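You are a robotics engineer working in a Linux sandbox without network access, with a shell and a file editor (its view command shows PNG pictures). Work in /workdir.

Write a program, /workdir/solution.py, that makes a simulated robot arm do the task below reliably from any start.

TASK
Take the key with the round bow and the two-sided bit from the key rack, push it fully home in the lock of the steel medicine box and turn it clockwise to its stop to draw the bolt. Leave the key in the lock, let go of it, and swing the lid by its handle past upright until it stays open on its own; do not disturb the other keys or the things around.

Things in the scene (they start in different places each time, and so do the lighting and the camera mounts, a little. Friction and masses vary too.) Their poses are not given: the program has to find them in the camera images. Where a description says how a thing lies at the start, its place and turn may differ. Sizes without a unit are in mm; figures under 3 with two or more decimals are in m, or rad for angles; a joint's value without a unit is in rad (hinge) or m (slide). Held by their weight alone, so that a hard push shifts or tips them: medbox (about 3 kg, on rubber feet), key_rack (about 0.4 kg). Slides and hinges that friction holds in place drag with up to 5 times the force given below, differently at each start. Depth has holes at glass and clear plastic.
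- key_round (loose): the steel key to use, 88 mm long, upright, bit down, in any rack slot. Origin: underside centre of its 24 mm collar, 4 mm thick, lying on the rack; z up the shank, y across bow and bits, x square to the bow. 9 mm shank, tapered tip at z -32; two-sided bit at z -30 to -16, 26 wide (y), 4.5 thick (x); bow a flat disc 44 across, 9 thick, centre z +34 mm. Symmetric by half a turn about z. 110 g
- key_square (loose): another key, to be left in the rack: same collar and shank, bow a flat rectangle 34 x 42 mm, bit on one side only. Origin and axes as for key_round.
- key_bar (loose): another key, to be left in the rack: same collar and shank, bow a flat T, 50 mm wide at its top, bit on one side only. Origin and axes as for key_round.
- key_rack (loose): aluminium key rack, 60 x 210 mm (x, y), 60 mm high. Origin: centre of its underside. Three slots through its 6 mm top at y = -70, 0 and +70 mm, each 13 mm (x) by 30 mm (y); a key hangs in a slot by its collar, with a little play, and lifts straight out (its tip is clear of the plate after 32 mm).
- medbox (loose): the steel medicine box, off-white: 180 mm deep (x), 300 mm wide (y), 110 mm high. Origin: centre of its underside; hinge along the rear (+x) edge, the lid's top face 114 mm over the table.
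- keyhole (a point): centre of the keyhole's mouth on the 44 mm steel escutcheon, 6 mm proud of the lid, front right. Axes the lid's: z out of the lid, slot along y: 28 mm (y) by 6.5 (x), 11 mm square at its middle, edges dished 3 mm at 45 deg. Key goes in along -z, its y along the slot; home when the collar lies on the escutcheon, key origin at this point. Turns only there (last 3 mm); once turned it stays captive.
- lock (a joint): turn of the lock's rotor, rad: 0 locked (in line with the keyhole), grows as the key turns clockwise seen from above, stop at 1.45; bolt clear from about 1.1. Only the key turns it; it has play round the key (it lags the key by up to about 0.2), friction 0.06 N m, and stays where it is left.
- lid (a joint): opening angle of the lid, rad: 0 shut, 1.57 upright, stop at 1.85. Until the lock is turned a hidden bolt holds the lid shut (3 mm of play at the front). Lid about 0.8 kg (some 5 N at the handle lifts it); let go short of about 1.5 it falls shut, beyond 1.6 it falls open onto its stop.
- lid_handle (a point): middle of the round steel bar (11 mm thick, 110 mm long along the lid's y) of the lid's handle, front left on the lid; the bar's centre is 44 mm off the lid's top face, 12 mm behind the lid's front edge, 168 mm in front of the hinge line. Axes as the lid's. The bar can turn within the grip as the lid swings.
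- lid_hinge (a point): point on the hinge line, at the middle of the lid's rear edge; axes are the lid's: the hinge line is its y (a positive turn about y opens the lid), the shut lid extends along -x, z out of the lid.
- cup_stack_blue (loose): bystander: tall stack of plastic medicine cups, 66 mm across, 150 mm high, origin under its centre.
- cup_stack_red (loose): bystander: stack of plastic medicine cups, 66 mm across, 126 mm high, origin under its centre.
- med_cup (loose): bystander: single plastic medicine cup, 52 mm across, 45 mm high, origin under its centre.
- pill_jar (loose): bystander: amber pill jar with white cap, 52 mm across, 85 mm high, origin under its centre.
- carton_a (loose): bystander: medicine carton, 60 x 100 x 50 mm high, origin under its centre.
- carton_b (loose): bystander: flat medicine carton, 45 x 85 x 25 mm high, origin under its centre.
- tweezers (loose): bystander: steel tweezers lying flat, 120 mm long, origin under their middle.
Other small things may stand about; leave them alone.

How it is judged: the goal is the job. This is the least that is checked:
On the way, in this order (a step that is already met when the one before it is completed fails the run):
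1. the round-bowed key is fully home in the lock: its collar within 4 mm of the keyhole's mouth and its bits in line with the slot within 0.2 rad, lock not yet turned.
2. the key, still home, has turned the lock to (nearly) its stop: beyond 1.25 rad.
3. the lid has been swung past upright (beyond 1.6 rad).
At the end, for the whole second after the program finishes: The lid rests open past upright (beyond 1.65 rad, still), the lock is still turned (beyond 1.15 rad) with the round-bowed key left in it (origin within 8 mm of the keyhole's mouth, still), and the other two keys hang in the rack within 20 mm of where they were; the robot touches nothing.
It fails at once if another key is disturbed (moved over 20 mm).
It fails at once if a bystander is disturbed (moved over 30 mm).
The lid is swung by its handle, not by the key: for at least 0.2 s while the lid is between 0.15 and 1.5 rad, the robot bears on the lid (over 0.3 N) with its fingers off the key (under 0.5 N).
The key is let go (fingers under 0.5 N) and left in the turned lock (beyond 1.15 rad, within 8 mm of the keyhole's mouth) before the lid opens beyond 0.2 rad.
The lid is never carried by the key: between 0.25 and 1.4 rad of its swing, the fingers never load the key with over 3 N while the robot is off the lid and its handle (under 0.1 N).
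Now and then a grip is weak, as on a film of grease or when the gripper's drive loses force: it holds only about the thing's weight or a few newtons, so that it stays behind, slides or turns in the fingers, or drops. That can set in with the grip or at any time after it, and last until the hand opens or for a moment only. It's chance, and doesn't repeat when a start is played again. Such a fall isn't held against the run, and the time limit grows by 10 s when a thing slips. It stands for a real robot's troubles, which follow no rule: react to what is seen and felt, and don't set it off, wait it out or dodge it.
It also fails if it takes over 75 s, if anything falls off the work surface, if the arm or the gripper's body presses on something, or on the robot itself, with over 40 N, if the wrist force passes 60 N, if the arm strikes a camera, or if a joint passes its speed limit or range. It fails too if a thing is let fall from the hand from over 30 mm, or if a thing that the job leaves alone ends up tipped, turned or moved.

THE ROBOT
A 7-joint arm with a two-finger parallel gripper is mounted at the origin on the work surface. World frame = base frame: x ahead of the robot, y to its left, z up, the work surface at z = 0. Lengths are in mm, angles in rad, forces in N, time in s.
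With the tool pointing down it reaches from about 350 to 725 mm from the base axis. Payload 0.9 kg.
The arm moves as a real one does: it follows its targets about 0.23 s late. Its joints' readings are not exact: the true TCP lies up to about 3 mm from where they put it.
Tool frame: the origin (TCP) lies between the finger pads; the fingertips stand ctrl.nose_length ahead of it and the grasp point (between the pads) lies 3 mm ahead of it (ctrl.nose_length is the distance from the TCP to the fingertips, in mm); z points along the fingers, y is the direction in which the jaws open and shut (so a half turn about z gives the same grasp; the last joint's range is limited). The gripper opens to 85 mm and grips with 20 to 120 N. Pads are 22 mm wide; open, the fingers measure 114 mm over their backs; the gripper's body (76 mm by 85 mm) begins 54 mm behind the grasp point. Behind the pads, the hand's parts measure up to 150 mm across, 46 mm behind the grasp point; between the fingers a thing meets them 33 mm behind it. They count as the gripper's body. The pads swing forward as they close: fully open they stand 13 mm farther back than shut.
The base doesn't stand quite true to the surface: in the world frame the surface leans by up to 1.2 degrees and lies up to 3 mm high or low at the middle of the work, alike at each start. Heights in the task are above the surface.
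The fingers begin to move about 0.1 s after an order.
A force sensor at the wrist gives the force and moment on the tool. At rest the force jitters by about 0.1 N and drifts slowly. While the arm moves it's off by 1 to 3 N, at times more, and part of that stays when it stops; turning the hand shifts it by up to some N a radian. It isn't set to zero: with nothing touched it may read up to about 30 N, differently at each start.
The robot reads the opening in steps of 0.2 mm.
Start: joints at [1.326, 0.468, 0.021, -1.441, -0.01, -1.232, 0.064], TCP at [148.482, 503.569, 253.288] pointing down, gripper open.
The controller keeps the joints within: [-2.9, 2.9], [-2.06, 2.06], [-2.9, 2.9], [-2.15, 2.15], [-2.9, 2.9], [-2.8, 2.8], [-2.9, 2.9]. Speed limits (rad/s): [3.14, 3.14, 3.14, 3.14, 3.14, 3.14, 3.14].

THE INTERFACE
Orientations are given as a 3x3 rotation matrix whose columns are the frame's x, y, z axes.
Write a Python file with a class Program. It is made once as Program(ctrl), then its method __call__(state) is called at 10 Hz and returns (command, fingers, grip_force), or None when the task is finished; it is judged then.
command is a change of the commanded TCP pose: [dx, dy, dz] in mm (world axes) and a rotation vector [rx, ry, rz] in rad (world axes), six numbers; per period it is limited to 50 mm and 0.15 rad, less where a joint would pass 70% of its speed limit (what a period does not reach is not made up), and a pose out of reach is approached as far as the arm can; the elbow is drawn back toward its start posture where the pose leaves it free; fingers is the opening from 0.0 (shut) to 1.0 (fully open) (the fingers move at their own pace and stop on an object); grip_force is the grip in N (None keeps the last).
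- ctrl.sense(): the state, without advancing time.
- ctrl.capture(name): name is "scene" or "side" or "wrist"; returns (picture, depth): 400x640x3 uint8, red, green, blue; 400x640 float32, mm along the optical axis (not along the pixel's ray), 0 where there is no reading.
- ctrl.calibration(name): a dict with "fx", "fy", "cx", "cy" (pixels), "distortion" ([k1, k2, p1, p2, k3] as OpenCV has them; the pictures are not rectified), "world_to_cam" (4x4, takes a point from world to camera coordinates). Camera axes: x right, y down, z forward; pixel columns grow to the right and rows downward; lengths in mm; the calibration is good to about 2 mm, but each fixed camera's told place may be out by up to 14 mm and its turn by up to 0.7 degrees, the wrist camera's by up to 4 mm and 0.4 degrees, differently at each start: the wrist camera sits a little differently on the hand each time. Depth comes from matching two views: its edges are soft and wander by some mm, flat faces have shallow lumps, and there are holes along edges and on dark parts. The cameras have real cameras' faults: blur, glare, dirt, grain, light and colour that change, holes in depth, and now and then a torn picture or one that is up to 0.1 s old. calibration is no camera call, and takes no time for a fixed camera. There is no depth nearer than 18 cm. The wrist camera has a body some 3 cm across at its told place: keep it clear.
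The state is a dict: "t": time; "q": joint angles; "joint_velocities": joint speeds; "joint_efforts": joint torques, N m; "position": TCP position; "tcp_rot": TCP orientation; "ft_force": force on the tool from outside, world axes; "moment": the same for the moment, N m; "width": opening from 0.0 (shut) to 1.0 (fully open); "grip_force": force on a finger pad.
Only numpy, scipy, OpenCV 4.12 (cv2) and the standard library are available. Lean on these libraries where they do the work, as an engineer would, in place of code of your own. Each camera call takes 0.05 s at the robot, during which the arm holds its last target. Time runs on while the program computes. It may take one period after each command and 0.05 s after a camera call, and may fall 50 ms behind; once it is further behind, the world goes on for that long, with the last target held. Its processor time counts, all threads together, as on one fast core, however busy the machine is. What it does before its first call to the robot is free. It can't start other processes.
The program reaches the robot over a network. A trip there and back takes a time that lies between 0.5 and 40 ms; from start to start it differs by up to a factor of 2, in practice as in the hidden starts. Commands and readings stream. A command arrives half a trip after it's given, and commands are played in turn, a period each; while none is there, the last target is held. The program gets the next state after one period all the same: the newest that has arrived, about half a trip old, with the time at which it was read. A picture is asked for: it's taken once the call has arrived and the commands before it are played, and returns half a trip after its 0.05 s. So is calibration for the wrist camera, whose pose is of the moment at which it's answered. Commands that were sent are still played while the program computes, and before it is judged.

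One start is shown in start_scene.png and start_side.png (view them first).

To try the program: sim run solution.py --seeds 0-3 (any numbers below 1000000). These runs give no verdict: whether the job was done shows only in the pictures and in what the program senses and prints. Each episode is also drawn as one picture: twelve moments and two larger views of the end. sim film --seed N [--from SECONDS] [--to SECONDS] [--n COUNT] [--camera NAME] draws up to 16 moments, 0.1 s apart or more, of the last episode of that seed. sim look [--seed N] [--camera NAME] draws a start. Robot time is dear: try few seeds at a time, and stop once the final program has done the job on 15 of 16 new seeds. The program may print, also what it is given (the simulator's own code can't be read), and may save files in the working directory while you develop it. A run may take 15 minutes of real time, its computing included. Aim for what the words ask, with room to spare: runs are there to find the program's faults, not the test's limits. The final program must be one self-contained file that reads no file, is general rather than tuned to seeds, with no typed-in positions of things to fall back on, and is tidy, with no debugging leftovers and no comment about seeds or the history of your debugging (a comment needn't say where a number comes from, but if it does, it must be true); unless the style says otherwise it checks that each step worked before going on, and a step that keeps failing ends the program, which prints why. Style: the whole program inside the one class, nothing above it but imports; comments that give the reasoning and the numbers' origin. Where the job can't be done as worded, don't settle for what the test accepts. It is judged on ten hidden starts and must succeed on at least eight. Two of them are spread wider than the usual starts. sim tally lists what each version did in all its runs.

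View /workdir/start_scene.png

View /workdir/start_side.png

```bash
cd /workdir; ls -la; sim --help; sim run --help; sim look --help; sim film --help; nproc; python3 -c "import matplotlib; print(matplotlib.__version__)"
```

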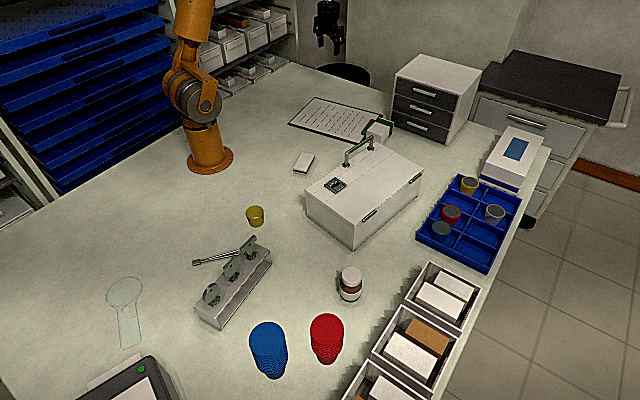

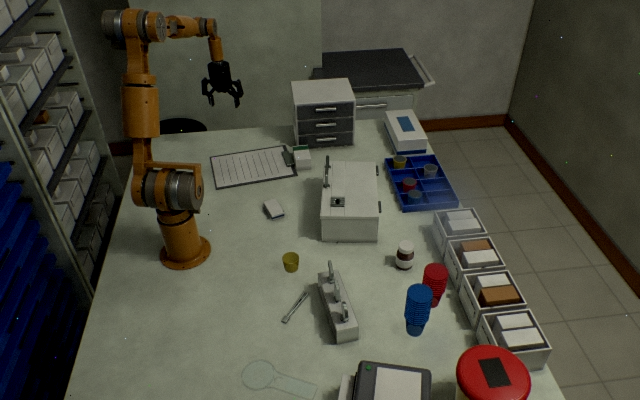

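```text
total 908
drwxr-xr-x  3 agent agent   4096 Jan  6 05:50 .
drwxr-xr-x 23 root  root    4096 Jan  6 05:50 ..
drwxr-xr-x  2 agent agent   4096 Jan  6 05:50 pics
-rw-r--r--  1 agent agent 527321 Jan  1  1970 start_scene.png
-rw-r--r--  1 agent agent 388688 Jan  1  1970 start_side.png
usage: sim [-h] {run,look,film,tally} ...

positional arguments:
  {run,look,film,tally}

options:
  -h, --help            show this help message and exit
usage: sim run [-h] [--seeds SEEDS] [--film] program

positional arguments:
  program

options:
  -h, --help     show this help message and exit
  --seeds SEEDS
  --film
usage: sim look [-h] [--seed SEED] [--camera CAMERA]

options:
  -h, --help       show this help message and exit
  --seed SEED
  --camera CAMERA
usage: sim film [-h] [--seed SEED] [--from START] [--to STOP] [--n N]
                [--camera CAMERA]

options:
  -h, --help       show this help message and exit
  --seed SEED
  --from START
  --to STOP
  --n N
  --camera CAMERA
4
Traceback (most recent call last):
  File "<string>", line 1, in <module>
    import matplotlib; print(matplotlib.__version__)
    ^^^^^^^^^^^^^^^^^
ModuleNotFoundError: No module named 'matplotlib'
```

```bash
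cd /workdir; for s in 1 2 3 4 5 6; do sim look --seed $s --camera side; done; sim look --seed 1 --camera wrist; ls pics; python3 -c "import numpy,scipy,cv2,sys;print(sys.version,numpy.__version__,scipy.__version__)"
```

```text
picture: /workdir/pics/look_1.png
picture: /workdir/pics/look_2.png
picture: /workdir/pics/look_3.png
picture: /workdir/pics/look_4.png
picture: /workdir/pics/look_5.png
picture: /workdir/pics/look_6.png
picture: /workdir/pics/look_7.png
look_1.png
look_2.png
look_3.png
look_4.png
look_5.png
look_6.png
look_7.png
3.13.15 (main, Aug  5 2026, 12:25:43) [GCC 15.3.0] 2.3.5 1.16.1
```

```bash
cd /workdir; python3 -c "
import cv2,numpy as np
im=[cv2.imread(f'pics/look_{i}.png') for i in range(1,8)]
print([i.shape for i in im])
cv2.imwrite('m.png',np.vstack([np.hstack(im[0:2]),np.hstack(im[2:4]),np.hstack(im[4:6])]))"
```

View /workdir/m.png

View /workdir/pics/look_7.png

```text
[(400, 640, 3), (400, 640, 3), (400, 640, 3), (400, 640, 3), (400, 640, 3), (400, 640, 3), (400, 640, 3)]
```

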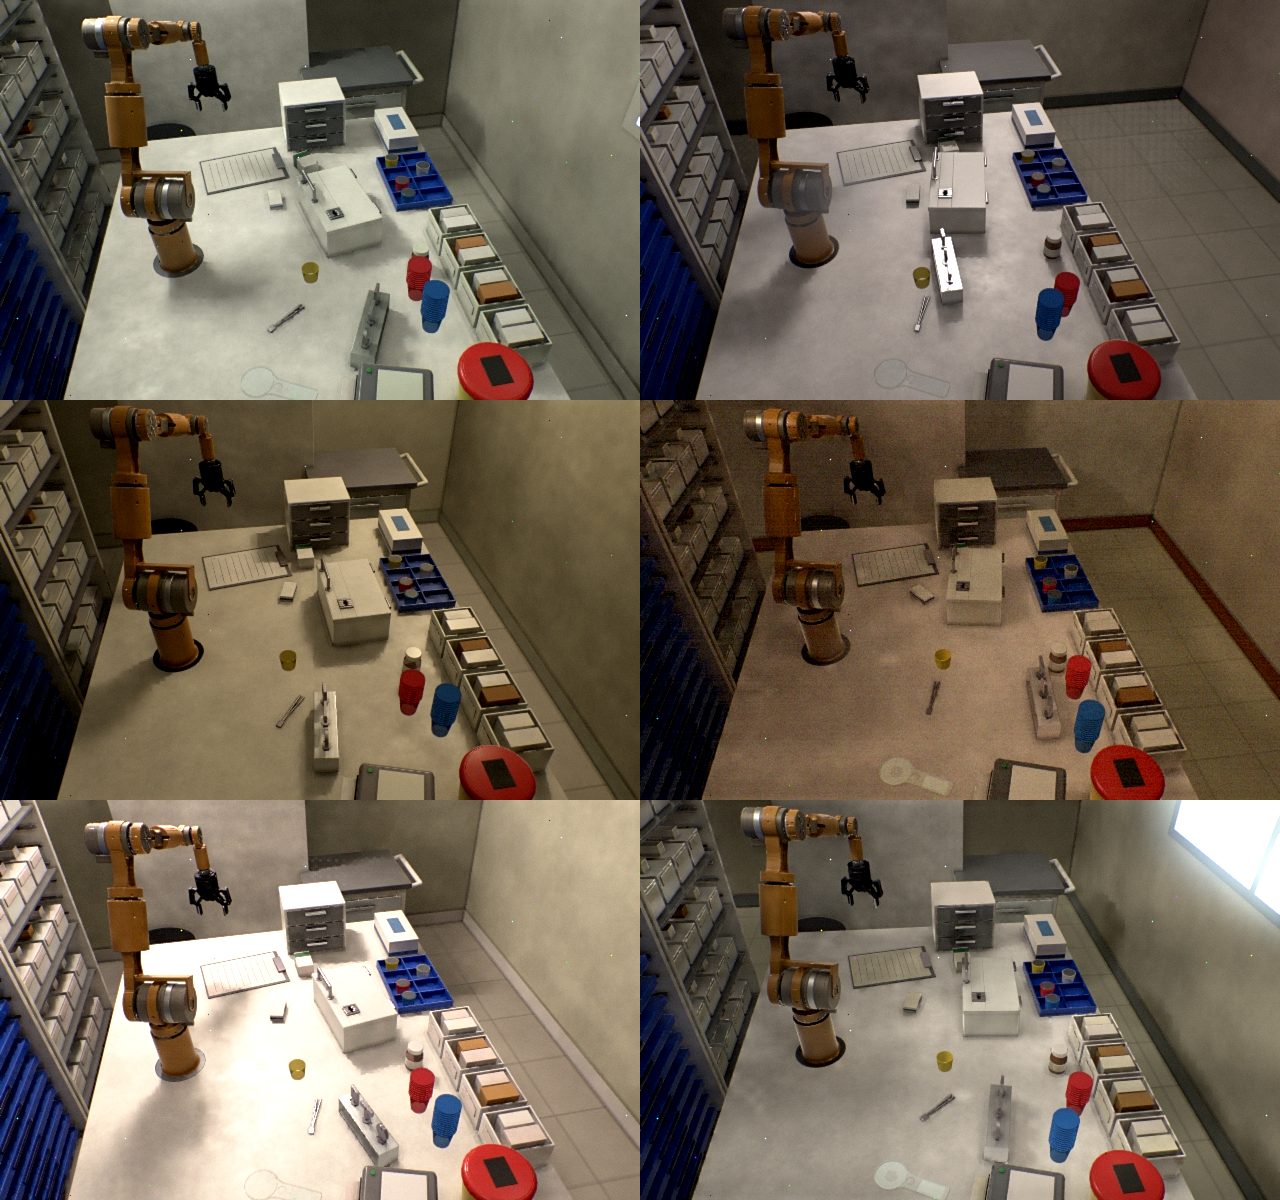

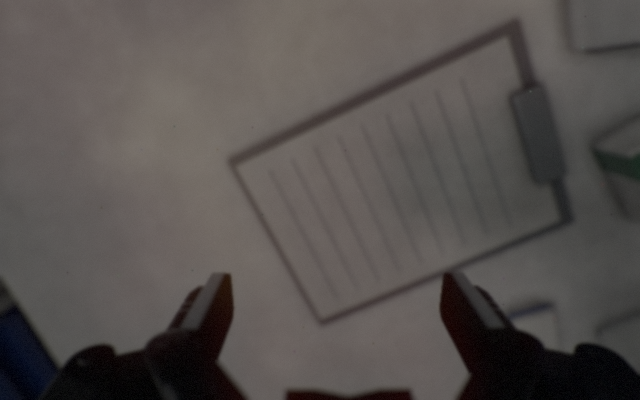

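```bash
cd /workdir; mkdir -p data; cat > probe0.py <<'E'
import numpy as np, pickle, time, os
class Program:
    def __init__(s, ctrl):
        s.c=ctrl
    def __call__(s, st):
        c=s.c
        d={'st':st,'nose':c.nose_length}
        print(st, c.nose_length, [a for a in dir(c) if not a.startswith('_')])
        for n in ('scene','side','wrist'):
            d[n]=[c.capture(n) for _ in range(2)]; d[n+'_cal']=c.calibration(n)
            print(n,d[n+'_cal'], np.linalg.inv(d[n+'_cal']['world_to_cam']))
        k=len(os.listdir('/workdir/data'))
        pickle.dump(d,open(f'/workdir/data/p0_{time.time():.2f}.pkl','wb'))
        return None
E
time sim run probe0.py --seeds 0; ls data
```

```text
seed 0: ran (1.88 s)
  peaks (forces smoothed over 0.04 s; joint_speed as a share of its limit): {'wrist_N': 0.02, 'joint_speed': 0.0}
  printed:
    {'t': 0.0, 'q': array([ 1.32639604,  0.46903326,  0.02059568, -1.44211236, -0.00968251,
           -1.23204619,  0.06443174]), 'joint_velocities': array([-6.11793712e-04, -4.84515360e-04, -7.61612415e-04,  3.88502439e-04,
            8.65013684e-04, -8.83493781e-05, -5.10071757e-04]), 'joint_efforts': array([-4.14571891e-01, -2.11915390e+01, -1.03469187e+00,  8.26153370e+00,
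           -5.06859417e-01,  1.25630530e-02,  9.64780912e-03]), 'position': array([148.33409627, 503.26654257, 252.68445289]), 'tcp_rot': array([[ 2.82812518e-01,  9.59175073e-01, -5.08377929e-04],
           [ 9.59174024e-01, -2.82812962e-01, -1.42109696e-03],
           [-1.50685664e-03, -8.57188957e-05, -9.99998861e-01]]), 'ft_force': array([  3.24379491,   6.29578665, -10.5493471 ]), 'moment': array([ 0.15760834, -0.19905943, -0.07273904]), 'grip_force': 0.0, 'width': 1.0007259953161591} 22.0 ['PlanningError', 'calibration', 'capture', 'nose_length', 'sense']
    scene {'fx': 366.18, 'fy': 366.23, 'cx': 321.49, 'cy': 195.12, 'distortion': array([-0.03299,  0.0374 ,  0.00034, -0.00014, -0.01302]), 'world_to_cam': array([[ 8.08993780e-01,  5.87636902e-01, -1.45579664e-02,
            -3.89084654e+02],
           [ 4.08661383e-01, -5.80056784e-01, -7.04648850e-01,
            -1.16144126e+02],
           [-4.22522114e-01,  5.64107258e-01, -7.09406840e-01,
             1.29933670e+03],
           [ 0.00000000e+00,  0.00000000e+00,  0.00000000e+00,
             1.00000000e+00]])} [[ 8.08993780e-01  4.08661383e-01 -4.22522114e-01  9.11229174e+02]
     [ 5.87636902e-01 -5.80056784e-01  5.64107258e-01 -5.71694952e+02]
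     [-1.45579664e-02 -7.04648850e-01 -7.09406840e-01  8.34253238e+02]
     [ 0.00000000e+00  0.00000000e+00  0.00000000e+00  1.00000000e+00]]
    side {'fx': 504.2222222222223, 'fy': 504.2222222222223, 'cx': 333.5, 'cy': 211.38888888888889, 'distortion': array([-0.0024,  0.    ,  0.    ,  0.    ,  0.    ]), 'world_to_cam': array([[ 9.88295233e-01, -1.51950728e-01, -1.35465717e-02,
            -4.89889751e+02],
           [-1.07422139e-01, -6.30118981e-01, -7.69032219e-01,
             1.33193566e+02],
           [ 1.08319053e-01,  7.61486078e-01, -6.39066457e-01,
             1.58630458e+03],
           [ 0.00000000e+00,  0.00000000e+00,  0.00000000e+00,
             1.00000000e+00]])} [[ 9.88295233e-01 -1.07422139e-01  1.08319053e-01  3.26636632e+02]
     [-1.51950728e-01 -6.30118981e-01  7.61486078e-01 -1.19846016e+03]
     [-1.35465717e-02 -7.69032219e-01 -6.39066457e-01  1.10954786e+03]
     [ 0.00000000e+00  0.00000000e+00  0.00000000e+00  1.00000000e+00]]
    wrist {'fx': 360.3333333333333, 'fy': 360.1666666666667, 'cx': 320.3333333333333, 'cy': 199.83333333333334, 'distortion': array([-0.028 ,  0.0185,  0.    ,  0.    ,  0.    ]), 'world_to_cam': array([[ 9.58999436e-01, -2.83405847e-01, -1.09871848e-03,
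             1.08439652e+01],
           [-2.68811345e-01, -9.10828467e-01,  3.13260217e-01,
             4.59036889e+02],
           [-8.97805212e-02, -3.00121024e-01, -9.49666694e-01,
             5.43342667e+02],
           [ 0.00000000e+00,  0.00000000e+00,  0.00000000e+00,
             1.00000000e+00]])} [[ 9.58999436e-01 -2.68811345e-01 -8.97805212e-02  1.61776555e+02]
     [-2.83405847e-01 -9.10828467e-01 -3.00121024e-01  5.84245667e+02]
     [-1.09871848e-03  3.13260217e-01 -9.49666694e-01  3.72208353e+02]
     [ 0.00000000e+00  0.00000000e+00  0.00000000e+00  1.00000000e+00]]
1 run
p0_1799214722.61.pkl

real	0m15.121s
user	0m0.050s
sys	0m0.004s
```

```bash
cd /workdir; cat > util.py <<'E'
import numpy as np, cv2, pickle, glob
def cloud(dep,cal):
    K=np.array([[cal['fx'],0,cal['cx']],[0,cal['fy'],cal['cy']],[0,0,1]])
    u,v=np.meshgrid(np.arange(640.),np.arange(400.))
    n=cv2.undistortPoints(np.stack([u,v],-1).reshape(-1,1,2),K,np.array(cal['distortion'])).reshape(400,640,2)
    P=np.dstack([n*dep[...,None],dep])
    T=np.linalg.inv(cal['world_to_cam'])
    return P@T[:3,:3].T+T[:3,3]
def col(z,lo,hi,valid=None):
    im=cv2.applyColorMap(np.clip((z-lo)/(hi-lo)*255,0,255).astype(np.uint8),cv2.COLORMAP_TURBO)
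    if valid is not None: im[~valid]=0
    return im
def top(P,res=2,x=(100,900),y=(-550,550),lo=-10,hi=180):
    H=np.full((int((x[1]-x[0])/res),int((y[1]-y[0])/res)),-999.)
    i=((x[1]-P[:,0])/res).astype(int); j=((y[1]-P[:,1])/res).astype(int)
    m=(i>=0)&(i<H.shape[0])&(j>=0)&(j<H.shape[1])
    np.maximum.at(H,(i[m],j[m]),P[m,2])
    return col(H,lo,hi,H>-900)
E
python3 -c "
from util import *
d=pickle.load(open(glob.glob('data/p0*')[0],'rb'))
rows=[];tops=[]
for n in ('scene','side','wrist'):
    im,dep=d[n][0];P=cloud(dep,d[n+'_cal'])
    rows.append(np.hstack([im[...,::-1],col(P[...,2],-10,180,dep>0)]))
    tops.append(top(P[dep>0]))
cv2.imwrite('m.png',np.vstack(rows));cv2.imwrite('m2.png',cv2.resize(np.hstack(tops[:2]),None,fx=1.5,fy=1.5,interpolation=0))
"
```

View /workdir/m.png

View /workdir/m2.png

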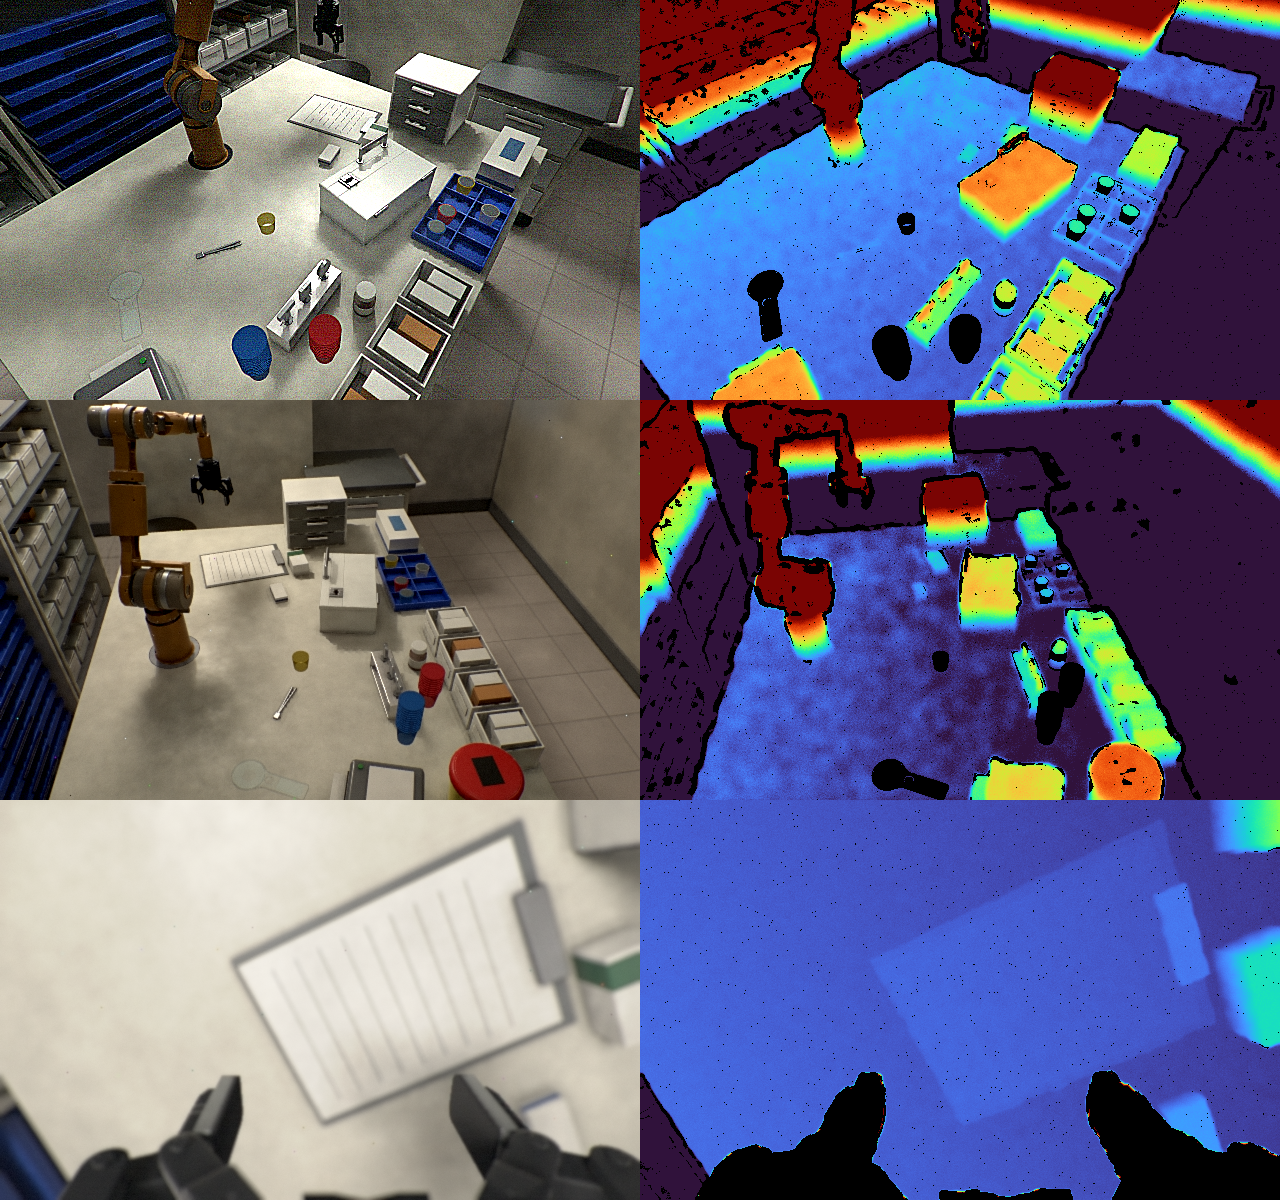

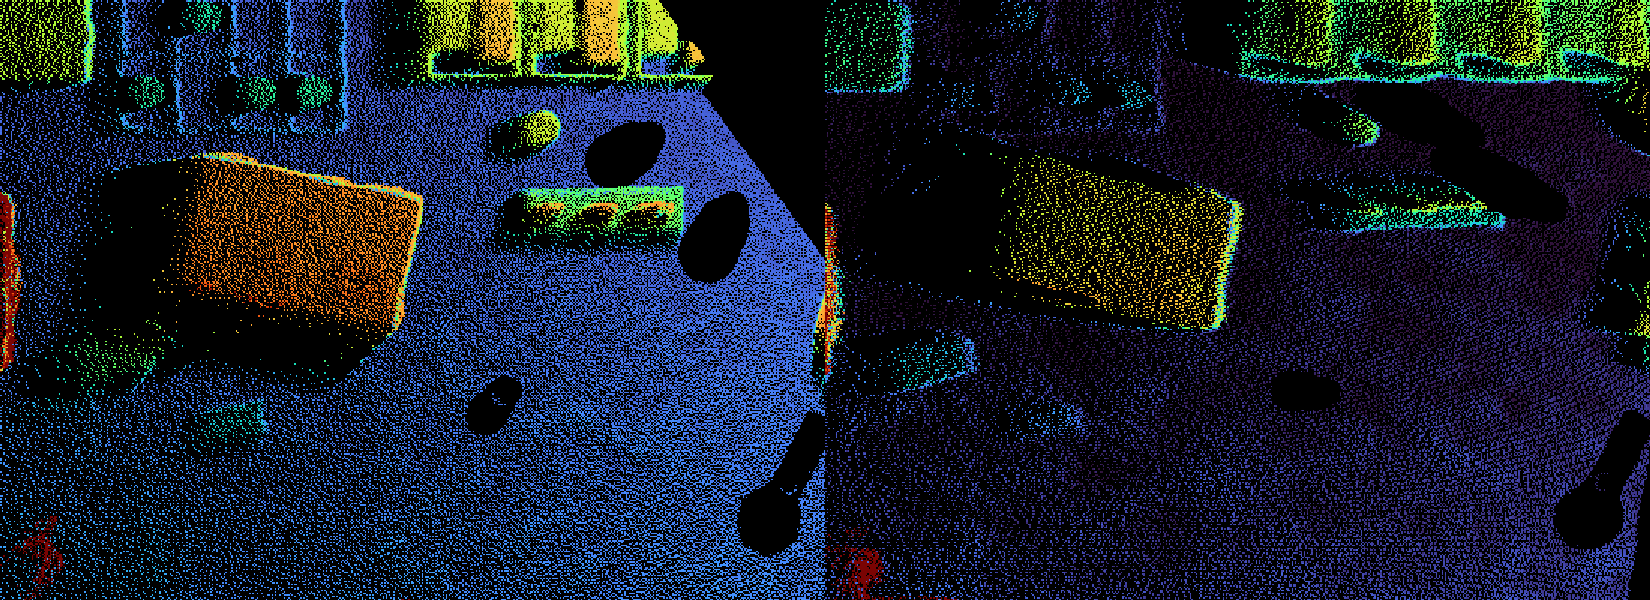

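```bash
cd /workdir; cat > probe1.py <<'E'
import numpy as np, pickle, time, cv2
from scipy.spatial.transform import Rotation as Rot
def down(yaw,tilt=0):
    return Rot.from_euler('z',yaw).as_matrix()@Rot.from_euler('y',tilt).as_matrix()@np.diag([1.,-1,-1])
class Program:
    def __init__(s, ctrl):
        s.c=ctrl; s.g=None; s.log=[]; s.shots=[]; s.f=1.0
    def __call__(s, st):
        s.st=st
        if s.g is None:
            s.p=st['position'].copy(); s.R=st['tcp_rot'].copy(); s.g=s.run()
        s.log.append((st,s.p.copy(),s.R.copy()))
        r=next(s.g,None)
        if r is None: pickle.dump((s.log,s.shots),open(f'/workdir/data/p1_{time.time():.2f}.pkl','wb'))
        return r
    def step(s,p,R):
        d=np.r_[p-s.p,Rot.from_matrix(R@s.R.T).as_rotvec()]; s.p=p.copy(); s.R=R
        return d,s.f,None
    def move(s,p,R,v=350,w=1.3,hold=6):
        p=np.array(p,float);p0,R0=s.p,s.R; rv=Rot.from_matrix(R@R0.T).as_rotvec()
        n=int(max(np.linalg.norm(p-p0)/v,np.linalg.norm(rv)/w,0.3)*15+1)
        for i in range(1,n+1):
            a=i/n;a=a*a*(3-2*a)
            yield s.step(p0+a*(p-p0),Rot.from_rotvec(rv*a).as_matrix()@R0)
        for i in range(hold): yield s.step(s.p,s.R)
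    def shot(s,tag,n='wrist',k=1):
        for i in range(k):
            im,d=s.c.capture(n); s.shots.append(dict(tag=tag,im=im,dep=d,cal=s.c.calibration(n),st=s.c.sense()))
    def cloud(s,dep,cal):
        K=np.array([[cal['fx'],0,cal['cx']],[0,cal['fy'],cal['cy']],[0,0,1]])
        u,v=np.meshgrid(np.arange(640.),np.arange(400.))
        n=cv2.undistortPoints(np.stack([u,v],-1).reshape(-1,1,2),K,np.array(cal['distortion'])).reshape(400,640,2)
        T=np.linalg.inv(cal['world_to_cam'])
        return (np.dstack([n*dep[...,None],dep])@T[:3,:3].T+T[:3,3])[dep>0]
    def coarse(s):
        sh=s.shots[0]; P=s.cloud(sh['dep'],sh['cal'])
        P=P[(P[:,0]>200)&(P[:,0]<800)&(abs(P[:,1])<560)]
        m=abs(P[:,2])<30; A=np.c_[P[:,:2],np.ones(len(P))]
        for t in (15,8,5,4):
            c=np.linalg.lstsq(A[m],P[m,2],rcond=None)[0]; h=P[:,2]-A@c; m=abs(h)<t
        res=5; ij=((P[:,:2]-[200,-560])/res).astype(int); H=np.full((120,224),-99.); np.maximum.at(H,tuple(ij.T),h)
        out=[]
        for (a,b,lo,hi) in ((90,150,100,130),(30,105,45,125)):
            S=np.where((H>lo)&(H<hi),1,np.where(H>-50,-1,0)).astype(np.float32)
            best=(-1e9,)
            for yaw in np.radians(np.arange(-60,61,4)):
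                x,y=np.mgrid[-40:41,-40:41]*res; u=abs(x*np.cos(yaw)+y*np.sin(yaw)); v=abs(-x*np.sin(yaw)+y*np.cos(yaw))
                k=np.where((u<a)&(v<b),1,np.where((u<a+25)&(v<b+25),-0.7,0)).astype(np.float32)
                r=cv2.filter2D(S,-1,k,borderType=cv2.BORDER_CONSTANT); i,j=np.unravel_index(r.argmax(),r.shape)
                if r[i,j]>best[0]: best=(r[i,j],200+(i+.5)*res,-560+(j+.5)*res,yaw)
            out.append(best)
        print(out); return out
    def run(s):
        s.shot('scene','scene'); s.shot('side','side')
        (_,bx,by,ba),(_,rx,ry,ra)=s.coarse()
        def at(x,y,a,u,v,z): return [x+u*np.cos(a)-v*np.sin(a),y+u*np.sin(a)+v*np.cos(a),z]
        yield from s.move(at(bx,by,ba,-40,0,330),down(ba)); s.shot('box_hi')
        yield from s.move(at(bx,by,ba,-50,-75,230),down(ba)); s.shot('hole0')
        yield from s.move(at(bx,by,ba,-50,-75,230),down(ba+np.pi/2)); s.shot('hole90',k=2)
        yield from s.move(at(bx,by,ba,-50,-75,230),down(ba-np.pi/2+0.2)); s.shot('hole-90')
        yield from s.move(at(rx,ry,ra,0,0,230),down(ra)); s.shot('rack0',k=2)
        yield from s.move(at(rx,ry,ra,40,0,220),down(ra,0.3)); s.shot('rack0t')
        yield from s.move(at(rx,ry,ra,0,0,220),down(ra-np.pi/2)); s.shot('rack-90')
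        yield from s.move([600,0,330],down(np.pi/2))
        yield from s.move([800,0,290],down(np.pi/2),v=120)
        print(s.st['position'],s.st['q'],s.st['tcp_rot'])
E
time sim run probe1.py --seeds 0-1; ls data pics
```

```text
seed 0: ran (27.11 s, 0.19 s of it while the program computed)
  peaks (forces smoothed over 0.04 s; joint_speed as a share of its limit): {'wrist_N': 0.86, 'joint_speed': 0.68}
  printed:
    [(np.float32(2338.1), np.float64(582.5), np.float64(147.5), np.float64(-0.20943951023931956)), (np.float32(632.6), np.float64(622.5), np.float64(-257.5), np.float64(0.06981317007977318))]
    [741.59952222   6.57258906 274.81068006] [-0.21839787  1.12304106  1.79081437 -0.29182041 -1.53450528 -2.03174689
     -1.47496041] [[-0.06088393  0.9980026   0.01685126]
     [ 0.99328752  0.05891549  0.09954333]
     [ 0.0983517   0.02279873 -0.99489053]]
seed 1: ran (26.47 s, 0.17 s of it while the program computed)
  peaks (forces smoothed over 0.04 s; joint_speed as a share of its limit): {'wrist_N': 1.0, 'joint_speed': 0.7}
  printed:
    [(np.float32(2275.0), np.float64(532.5), np.float64(72.5), np.float64(0.13962634015954636)), (np.float32(674.9), np.float64(527.5), np.float64(-397.5), np.float64(-0.4188790204786391))]
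    [ 499.34431059 -122.93227467  210.76368598] [-0.01352304  1.59701482 -2.25121384 -1.15659166  1.82012284 -2.38237204
      2.89483371] [[-0.62904775  0.76071576 -0.16003267]
     [ 0.74579636  0.64864654  0.15180731]
     [ 0.21928685 -0.02385774 -0.97536869]]
seed 0 drawn, picture: /workdir/pics/film_3_0.png
seed 1 drawn, picture: /workdir/pics/film_3_1.png
2 run
data:
p0_1799214722.61.pkl
p1_1799214909.15.pkl
p1_1799214909.65.pkl

pics:
film_3_0.png
film_3_1.png
look_1.png
look_2.png
look_3.png
look_4.png
look_5.png
look_6.png
look_7.png

real	1m27.848s
user	0m0.044s
sys	0m0.019s
```

```bash
cd /workdir; python3 -c "
from util import *
np.set_printoptions(precision=2,suppress=True,linewidth=150)
for k,f in enumerate(sorted(glob.glob('data/p1*'))):
    log,sh=pickle.load(open(f,'rb'))
    rows=[];seen=set()
    for s in sh[2:]:
        if s['tag'] in seen: continue
        seen.add(s['tag']);print(s['tag'],s['st']['q'],s['st']['position'],s['st']['ft_force'],s['st']['moment'])
        P=cloud(s['dep'],s['cal'])
        rows.append(np.hstack([s['im'][...,::-1],col(P[...,2],*((80,170) if 'rack' not in s['tag'] else (40,130)),s['dep']>0)]))
    cv2.imwrite(f'a{k}.png',np.vstack(rows[:4]));cv2.imwrite(f'b{k}.png',np.vstack(rows[4:]))
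"
```

View /workdir/a0.png

View /workdir/b0.png

View /workdir/pics/film_3_1.png

```text
box_hi [ 0.42  0.57 -0.17 -1.07  0.09 -1.51  0.48] [544.38 156.81 329.9 ] [  6.39   1.94 -10.35] [-0.03 -0.18 -0.04]
hole0 [ 0.31  0.52 -0.14 -1.45  0.08 -1.18  0.37] [518.26  85.2  230.86] [  6.55   2.04 -10.58] [-0.02 -0.16 -0.04]
hole90 [ 0.11  0.46  0.16 -1.51 -0.08 -1.17 -1.08] [517.89  84.6  231.66] [  3.07   6.34 -10.52] [ 0.16 -0.19 -0.06]
hole-90 [ 0.38  0.55 -0.27 -1.42  0.15 -1.19  1.68] [518.17  84.84 230.61] [  2.7   -1.62 -10.42] [-0.02  0.01 -0.01]
rack0 [-0.44  0.81  0.23 -0.88 -0.17 -1.46 -0.33] [ 622.03 -258.75  230.77] [  6.23   3.09 -10.47] [-0.01 -0.2  -0.05]
rack0t [-0.39  1.12  0.72 -0.27 -0.74 -1.99 -0.35] [ 656.16 -251.38  223.78] [  6.37   3.36 -11.27] [ 0.04 -0.4  -0.07]
rack-90 [-0.35  0.8   0.1  -0.96 -0.18 -1.38  1.22] [ 616.37 -254.05  223.43] [  3.4   -1.54 -10.06] [ 0.07 -0.04  0.  ]
box_hi [ 0.34  0.42 -0.23 -1.32  0.09 -1.42 -0.02] [494.08  67.78 330.13] [-1.87 -5.87 -2.95] [-0.02  0.06 -0.11]
hole0 [ 0.16  0.46 -0.17 -1.55  0.09 -1.14 -0.17] [493.62  -7.91 230.29] [-1.68 -6.07 -2.66] [-0.03  0.05 -0.11]
hole90 [-0.05  0.4   0.12 -1.61 -0.05 -1.13 -1.62] [493.2   -8.64 231.54] [ 1.69 -5.17 -2.62] [-0.07 -0.01 -0.03]
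hole-90 [ 0.24  0.49 -0.3  -1.52  0.15 -1.15  1.15] [493.59  -8.44 230.62] [-2.98 -3.08 -2.64] [ 0.01  0.02 -0.06]
rack0 [-0.64  0.79  0.09 -0.92 -0.07 -1.43 -0.15] [ 527.74 -396.83  230.73] [-2.8  -5.09 -2.55] [ 0.01  0.07 -0.1 ]
rack0t [-0.64  1.12  0.63 -0.27 -0.62 -2.   -0.13] [ 563.99 -404.93  226.15] [-2.39 -5.22 -2.39] [-0.06 -0.07 -0.1 ]
rack-90 [-0.58  0.8   0.06 -0.95 -0.15 -1.41  1.44] [ 527.25 -388.76  225.81] [-1.97 -1.26 -2.75] [ 0.08 -0.07 -0.01]
```

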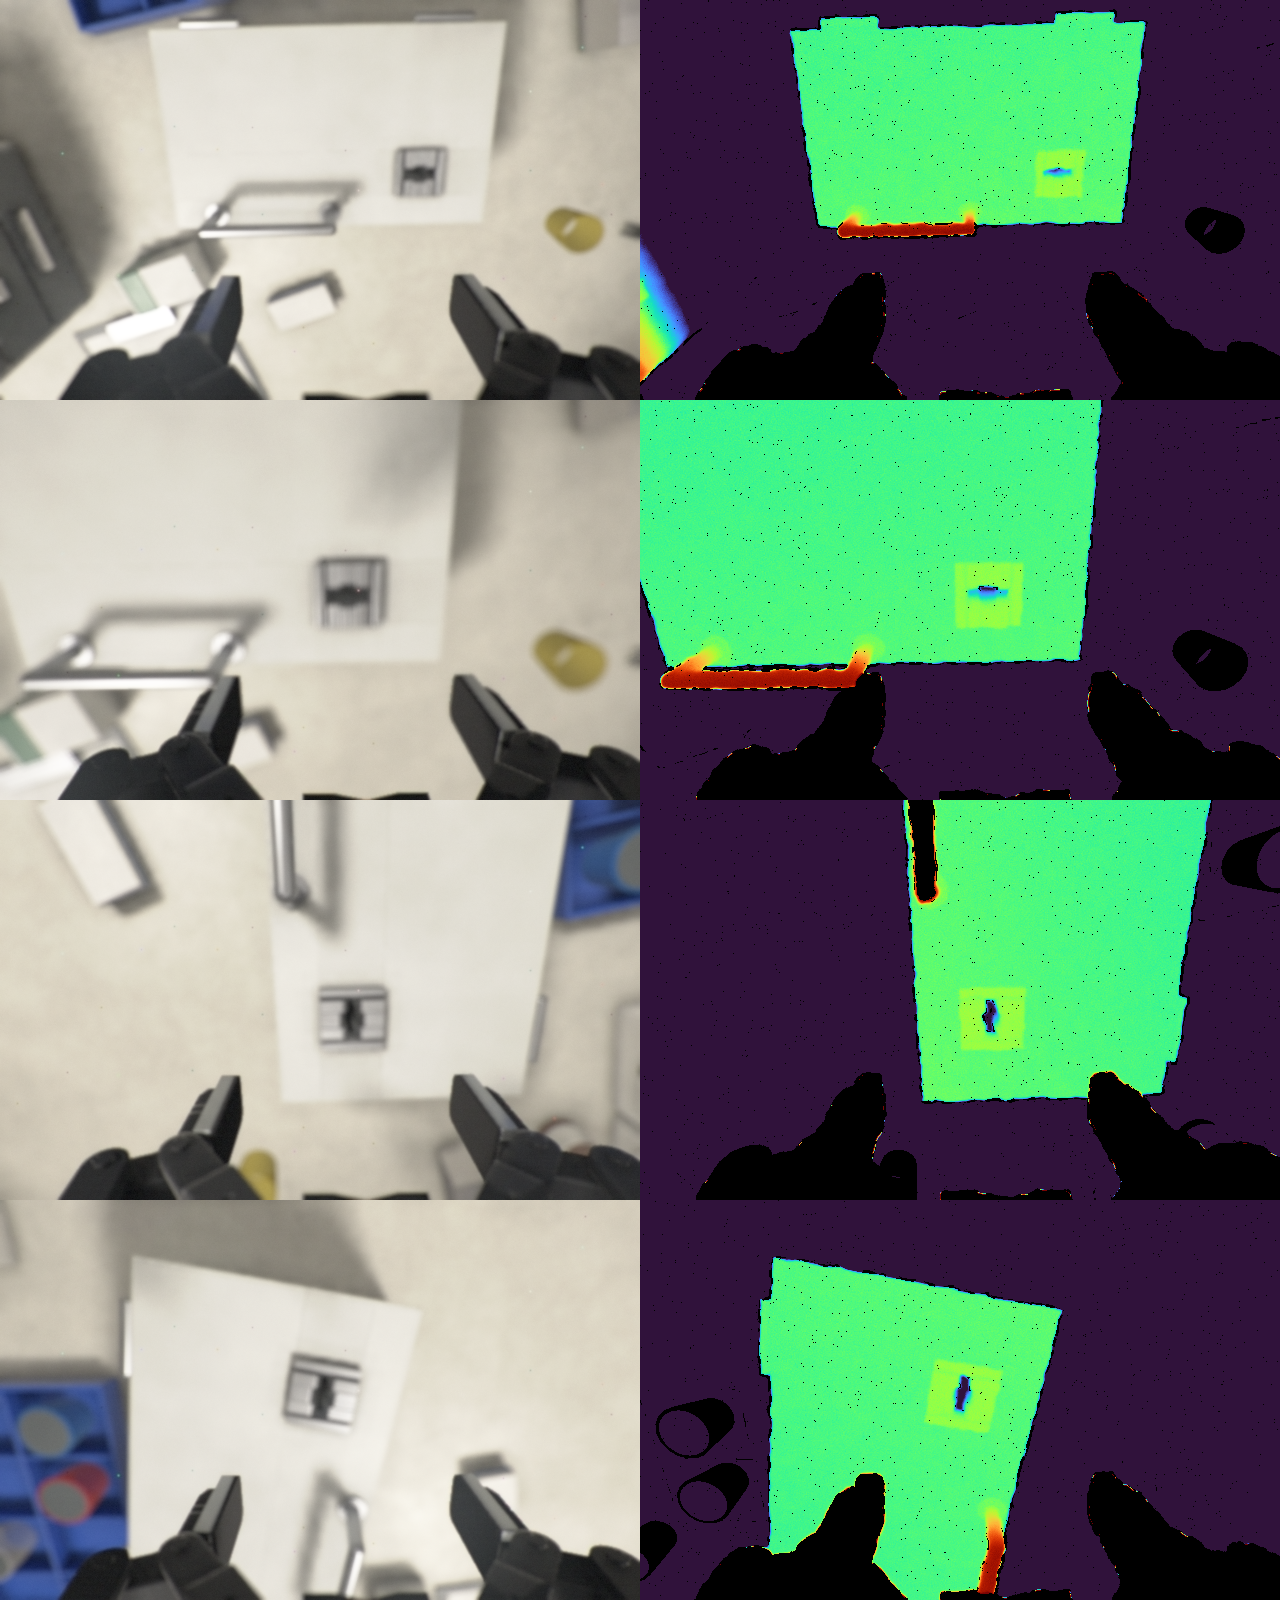

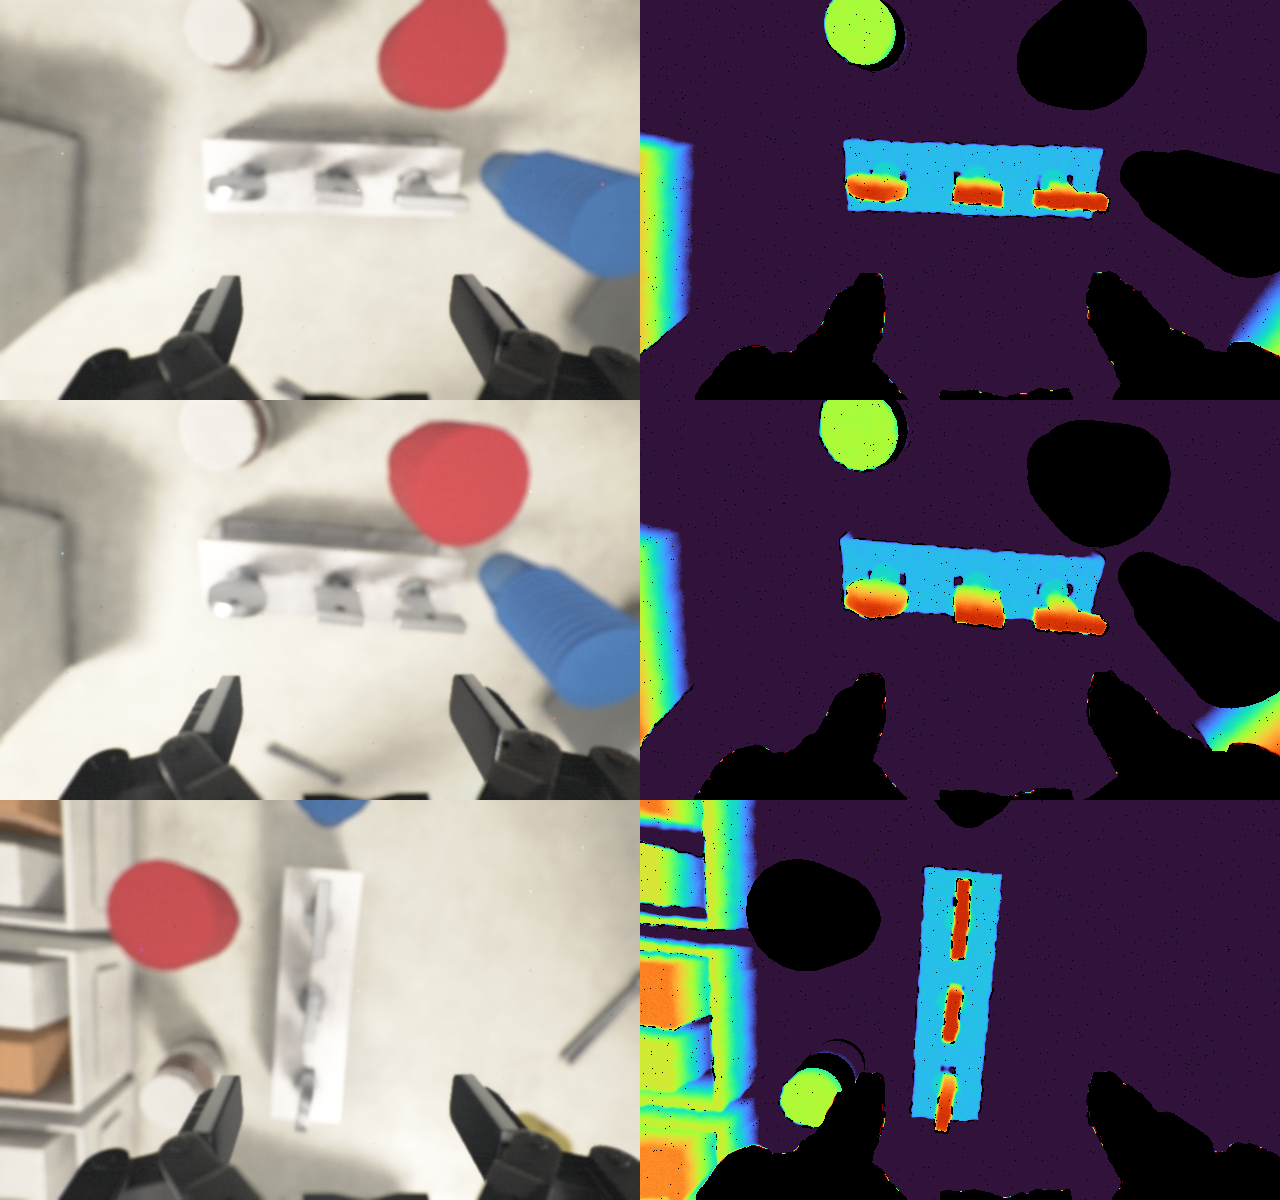

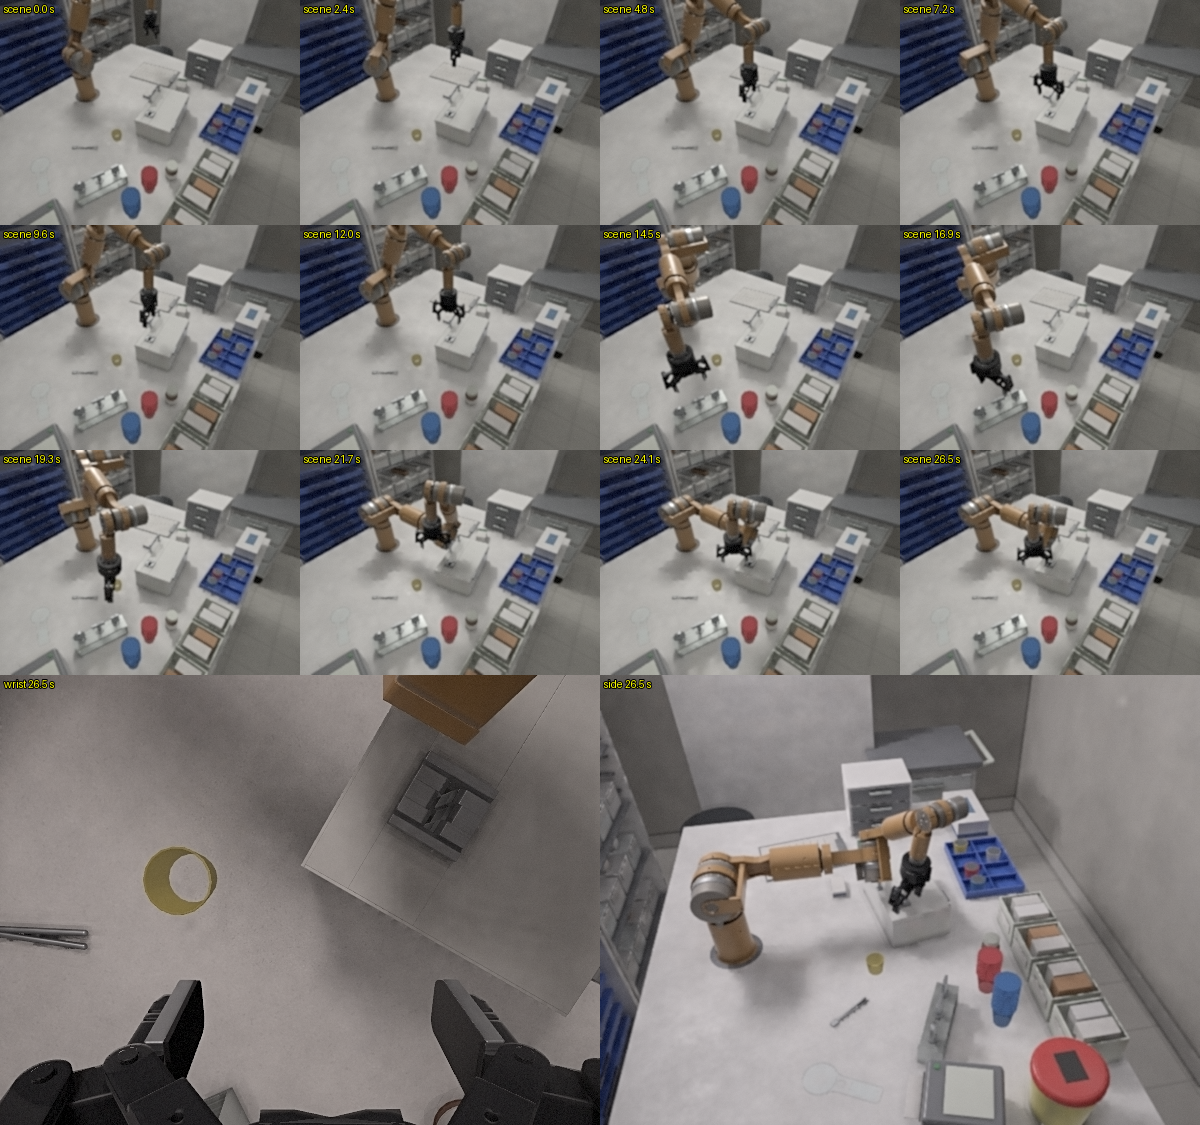

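```bash
cd /workdir; cat > kin.py <<'E'
from util import *
from scipy.optimize import least_squares
from scipy.spatial.transform import Rotation as Rot
np.set_printoptions(precision=3,suppress=True,linewidth=150)
L=[]
for f in sorted(glob.glob('data/p1*')): L+=pickle.load(open(f,'rb'))[0]
Q=np.array([l[0]['q'] for l in L]);P=np.array([l[0]['position'] for l in L]);R=np.array([l[0]['tcp_rot'] for l in L])
import itertools
def rot(ax,a): return Rot.from_rotvec(np.outer(a,ax)).as_matrix()
best=[]
for sg in itertools.product([1,-1],repeat=7):
    M=np.tile(np.eye(3),(len(Q),1,1));Ms=[M]
    for i in range(7):
        M=M@rot(np.array([0,0,1.] if i%2==0 else [0,1.,0])*sg[i],Q[:,i]);Ms.append(M)
    E=np.transpose(M,(0,2,1))@R
    best.append((E.std(0).sum(),sg,E.mean(0),Ms))
best.sort(key=lambda b:b[0]);e,sg,E,Ms=best[0];print(e,sg,E)
A=np.concatenate([Ms[i][:,:,2:3] for i in (0,2,4,6)]+[Ms[i][:,:,0:2] for i in (2,4,6)],2).reshape(-1,10)
x,*_=np.linalg.lstsq(A,P.ravel(),rcond=None);print(x,np.abs(A@x-P.ravel()).max())
log=pickle.load(open(sorted(glob.glob('data/p1*'))[0],'rb'))[0]
for st,p,r in log[:60:2]: print(round(st['t'],2),p,st['position']-p,st['ft_force'])
E
python3 kin.py
cat > lay.py <<'E'
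from util import *
np.set_printoptions(precision=2,suppress=True,linewidth=150)
for f in sorted(glob.glob('data/p1*')):
  log,sh=pickle.load(open(f,'rb'))
  for s in sh[2:7]:
    P=cloud(s['dep'],s['cal']);ok=s['dep']>0
    m=ok&(abs(P[...,2]-114)<12);A=np.dstack([P[...,:2],np.ones((400,640))])
    for t in (5,3,2,1.5):
        c=np.linalg.lstsq(A[m],P[m][:,2],rcond=None)[0];h=P[...,2]-A@c;m=ok&(abs(h)<t)
    def big(m):
        n,l,stt,_=cv2.connectedComponentsWithStats(cv2.morphologyEx(m.astype(np.uint8),cv2.MORPH_OPEN,np.ones((3,3))));return l==1+stt[1:,4].argmax()
    lid=P[big(m)];e=big(ok&(abs(h-6)<2.5));es=P[e]
    print(s['tag'],c*[1e3,1e3,1],h[m].std(),'esc',np.array(cv2.minAreaRect(es[:,:2].astype(np.float32))[0]),np.array(cv2.minAreaRect(es[:,:2].astype(np.float32))[1]),np.median(es[:,2]),np.median(h[e]))
    if s['tag']=='box_hi':
        r=cv2.minAreaRect(lid[:,:2].astype(np.float32));print(r);a=np.radians((r[2]+45)%90-45);Rm=np.array([[np.cos(a),-np.sin(a)],[np.sin(a),np.cos(a)]])
        loc=lambda X:(X[:,:2]-r[0])@Rm
        pc=lambda X:np.percentile(loc(X),[.3,50,99.7],axis=0).T.ravel()
        hb=big(ok&(abs(h-47)<6)&(np.linalg.norm(P[...,:2]-r[0],axis=2)<180))
        print(' lid',pc(lid),'esc',pc(es),'bar',pc(P[hb]),np.percentile(h[hb],[50,90]))
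E
python3 lay.py
```

```text
1.8015713091232272e-14 (1, 1, 1, -1, 1, -1, 1) [[-1.    -0.001 -0.   ]
 [ 0.001 -1.    -0.   ]
 [ 0.    -0.     1.   ]]
[254.78 440.87 343.11 280.32   0.    70.7   -0.   -56.22  -0.   -43.7 ] 1.1368683772161603e-12
0.0 [148.334 503.267 252.684] [0. 0. 0.] [  3.244   6.296 -10.549]
0.56 [156.776 495.842 254.337] [-8.443  7.43  -1.646] [  3.079   6.268 -10.497]
0.76 [180.023 475.395 258.886] [-25.702  22.75   -5.094] [ 1.739  5.931 -9.985]
0.96 [214.959 444.668 265.724] [-40.168  36.115  -7.442] [  2.398   5.781 -10.766]
1.16 [258.466 406.402 274.239] [-51.543  47.548  -9.582] [  4.243   6.534 -10.726]
1.36 [307.428 363.338 283.822] [-59.336  55.738 -11.144] [  4.386   7.972 -11.698]
1.56 [358.728 318.219 293.862] [-64.585  58.37  -13.51 ] [  4.048   6.017 -10.386]
1.76 [409.248 273.784 303.749] [-65.348  58.663 -11.614] [  5.269   5.479 -11.285]
1.96 [455.872 232.777 312.875] [-62.     55.501 -10.275] [  7.238   2.956 -10.737]
2.16 [495.484 197.938 320.627] [-54.546  48.498  -8.585] [  5.508   3.598 -11.044]
2.36 [524.965 172.008 326.397] [-42.941  37.524  -6.096] [  6.084   3.238 -10.865]
2.56 [541.199 157.73  329.574] [-26.783  20.374  -2.481] [ 6.593  2.055 -9.897]
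2.76 [543.374 155.816 330.   ] [-9.591  5.845  0.455] [  7.218   2.696 -11.133]
2.96 [543.374 155.816 330.   ] [-2.253  1.57   0.621] [  6.533   2.114 -10.409]
3.16 [543.374 155.816 330.   ] [-0.362  0.915 -0.158] [  6.351   1.975 -10.883]
3.49 [541.494 150.536 322.593] [2.568 6.015 7.936] [  6.47    2.279 -10.449]
3.69 [530.687 120.175 280.   ] [11.41  30.954 42.927] [ 6.548  2.037 -9.738]
3.89 [519.879  89.815 237.407] [14.992 40.571 53.628] [  6.952   2.414 -11.195]
4.09 [517.999  84.535 230.   ] [ 6.744 17.397 22.606] [  6.527   1.05  -10.852]
4.29 [517.999  84.535 230.   ] [1.57  2.852 5.586] [  6.19    1.662 -10.792]
4.49 [517.999  84.535 230.   ] [0.544 1.532 1.819] [  6.405   2.263 -10.804]
4.83 [517.999  84.535 230.   ] [0.214 0.525 0.78 ] [  6.351   2.057 -10.669]
5.03 [517.999  84.535 230.   ] [0.168 0.354 0.625] [  6.501   2.06  -10.725]
5.22 [517.999  84.535 230.   ] [0.142 0.36  0.559] [  6.951   1.844 -10.519]
5.42 [517.999  84.535 230.   ] [0.12  0.333 0.538] [  6.202   3.092 -10.786]
5.62 [517.999  84.535 230.   ] [0.12  0.317 0.524] [  5.858   3.893 -10.391]
5.83 [517.999  84.535 230.   ] [0.102 0.326 0.508] [  6.178   3.909 -10.277]
6.03 [517.999  84.535 230.   ] [0.106 0.327 0.535] [ 5.384  5.568 -9.843]
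6.22 [517.999  84.535 230.   ] [0.12  0.317 0.586] [  4.053   5.026 -10.294]
6.42 [517.999  84.535 230.   ] [0.13  0.338 0.637] [  3.258   6.049 -11.12 ]
box_hi [-11.58   0.2  123.75] 0.673615672476378 esc [527.22  76.33] [45.11 44.75] 123.18118426184989 5.512606619910294
((585.3812866210938, 151.5291748046875), (301.2344665527344, 187.11526489257812), 78.95799255371094)
 lid [ -90.8    11.15   90.42 -148.37    3.12  148.19] esc [ -64.73  -42.02  -20.56 -107.17  -84.97  -62.61] bar [-86.35 -78.52 -75.23  -2.6   54.35 112.57] [48.3  49.69]
hole0 [-13.11  -0.48 123.81] 0.6323774391059495 esc [525.2   75.24] [44.5  46.25] 122.61219521791972 5.727498043633659
hole90 [-19.45  -4.09 128.36] 0.6259933116534632 esc [527.52  74.83] [45.54 44.85] 123.44232161054711 5.669304253621711
hole90 [-22.34  -4.73 128.65] 0.6263716616609465 esc [526.5   74.36] [45.98 44.43] 122.18671395608948 5.659892204026619
hole-90 [ -7.77  -6.57 121.93] 0.615987430596491 esc [526.81  76.38] [45.39 45.23] 122.99781721006917 5.657335924096017
box_hi [-14.03  -5.05 124.47] 0.6762505943556808 esc [501.14 -10.81] [45.58 45.62] 123.06116947507996 5.5863913535809075
((528.8834228515625, 80.54126739501953), (188.05377197265625, 301.94000244140625), 10.307371139526367)
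 lid [ -91.28   11.56   90.73 -148.62    2.56  148.62] esc [ -65.6   -42.63  -20.95 -107.33  -85.47  -62.93] bar [-87.06 -78.81 -75.35  -3.62  52.38 111.37] [48.18 49.64]
hole0 [-16.12  -5.21 124.36] 0.630550440548873 esc [499.98 -10.99] [46.32 44.72] 121.97994883160044 5.657071777420164
hole90 [-14.93  -7.65 124.98] 0.6278095165532133 esc [498.44 -15.93] [44.92 45.33] 123.3574194804734 5.707665425264196
hole90 [-16.57  -7.69 125.16] 0.6324709275219481 esc [498.32 -15.9 ] [45.05 45.85] 122.69751758893976 5.6771430132089336
hole-90 [-11.71  -6.26 122.91] 0.6145260571441725 esc [505.03 -12.34] [45.2  45.51] 122.69337054364058 5.6249072533623945
```

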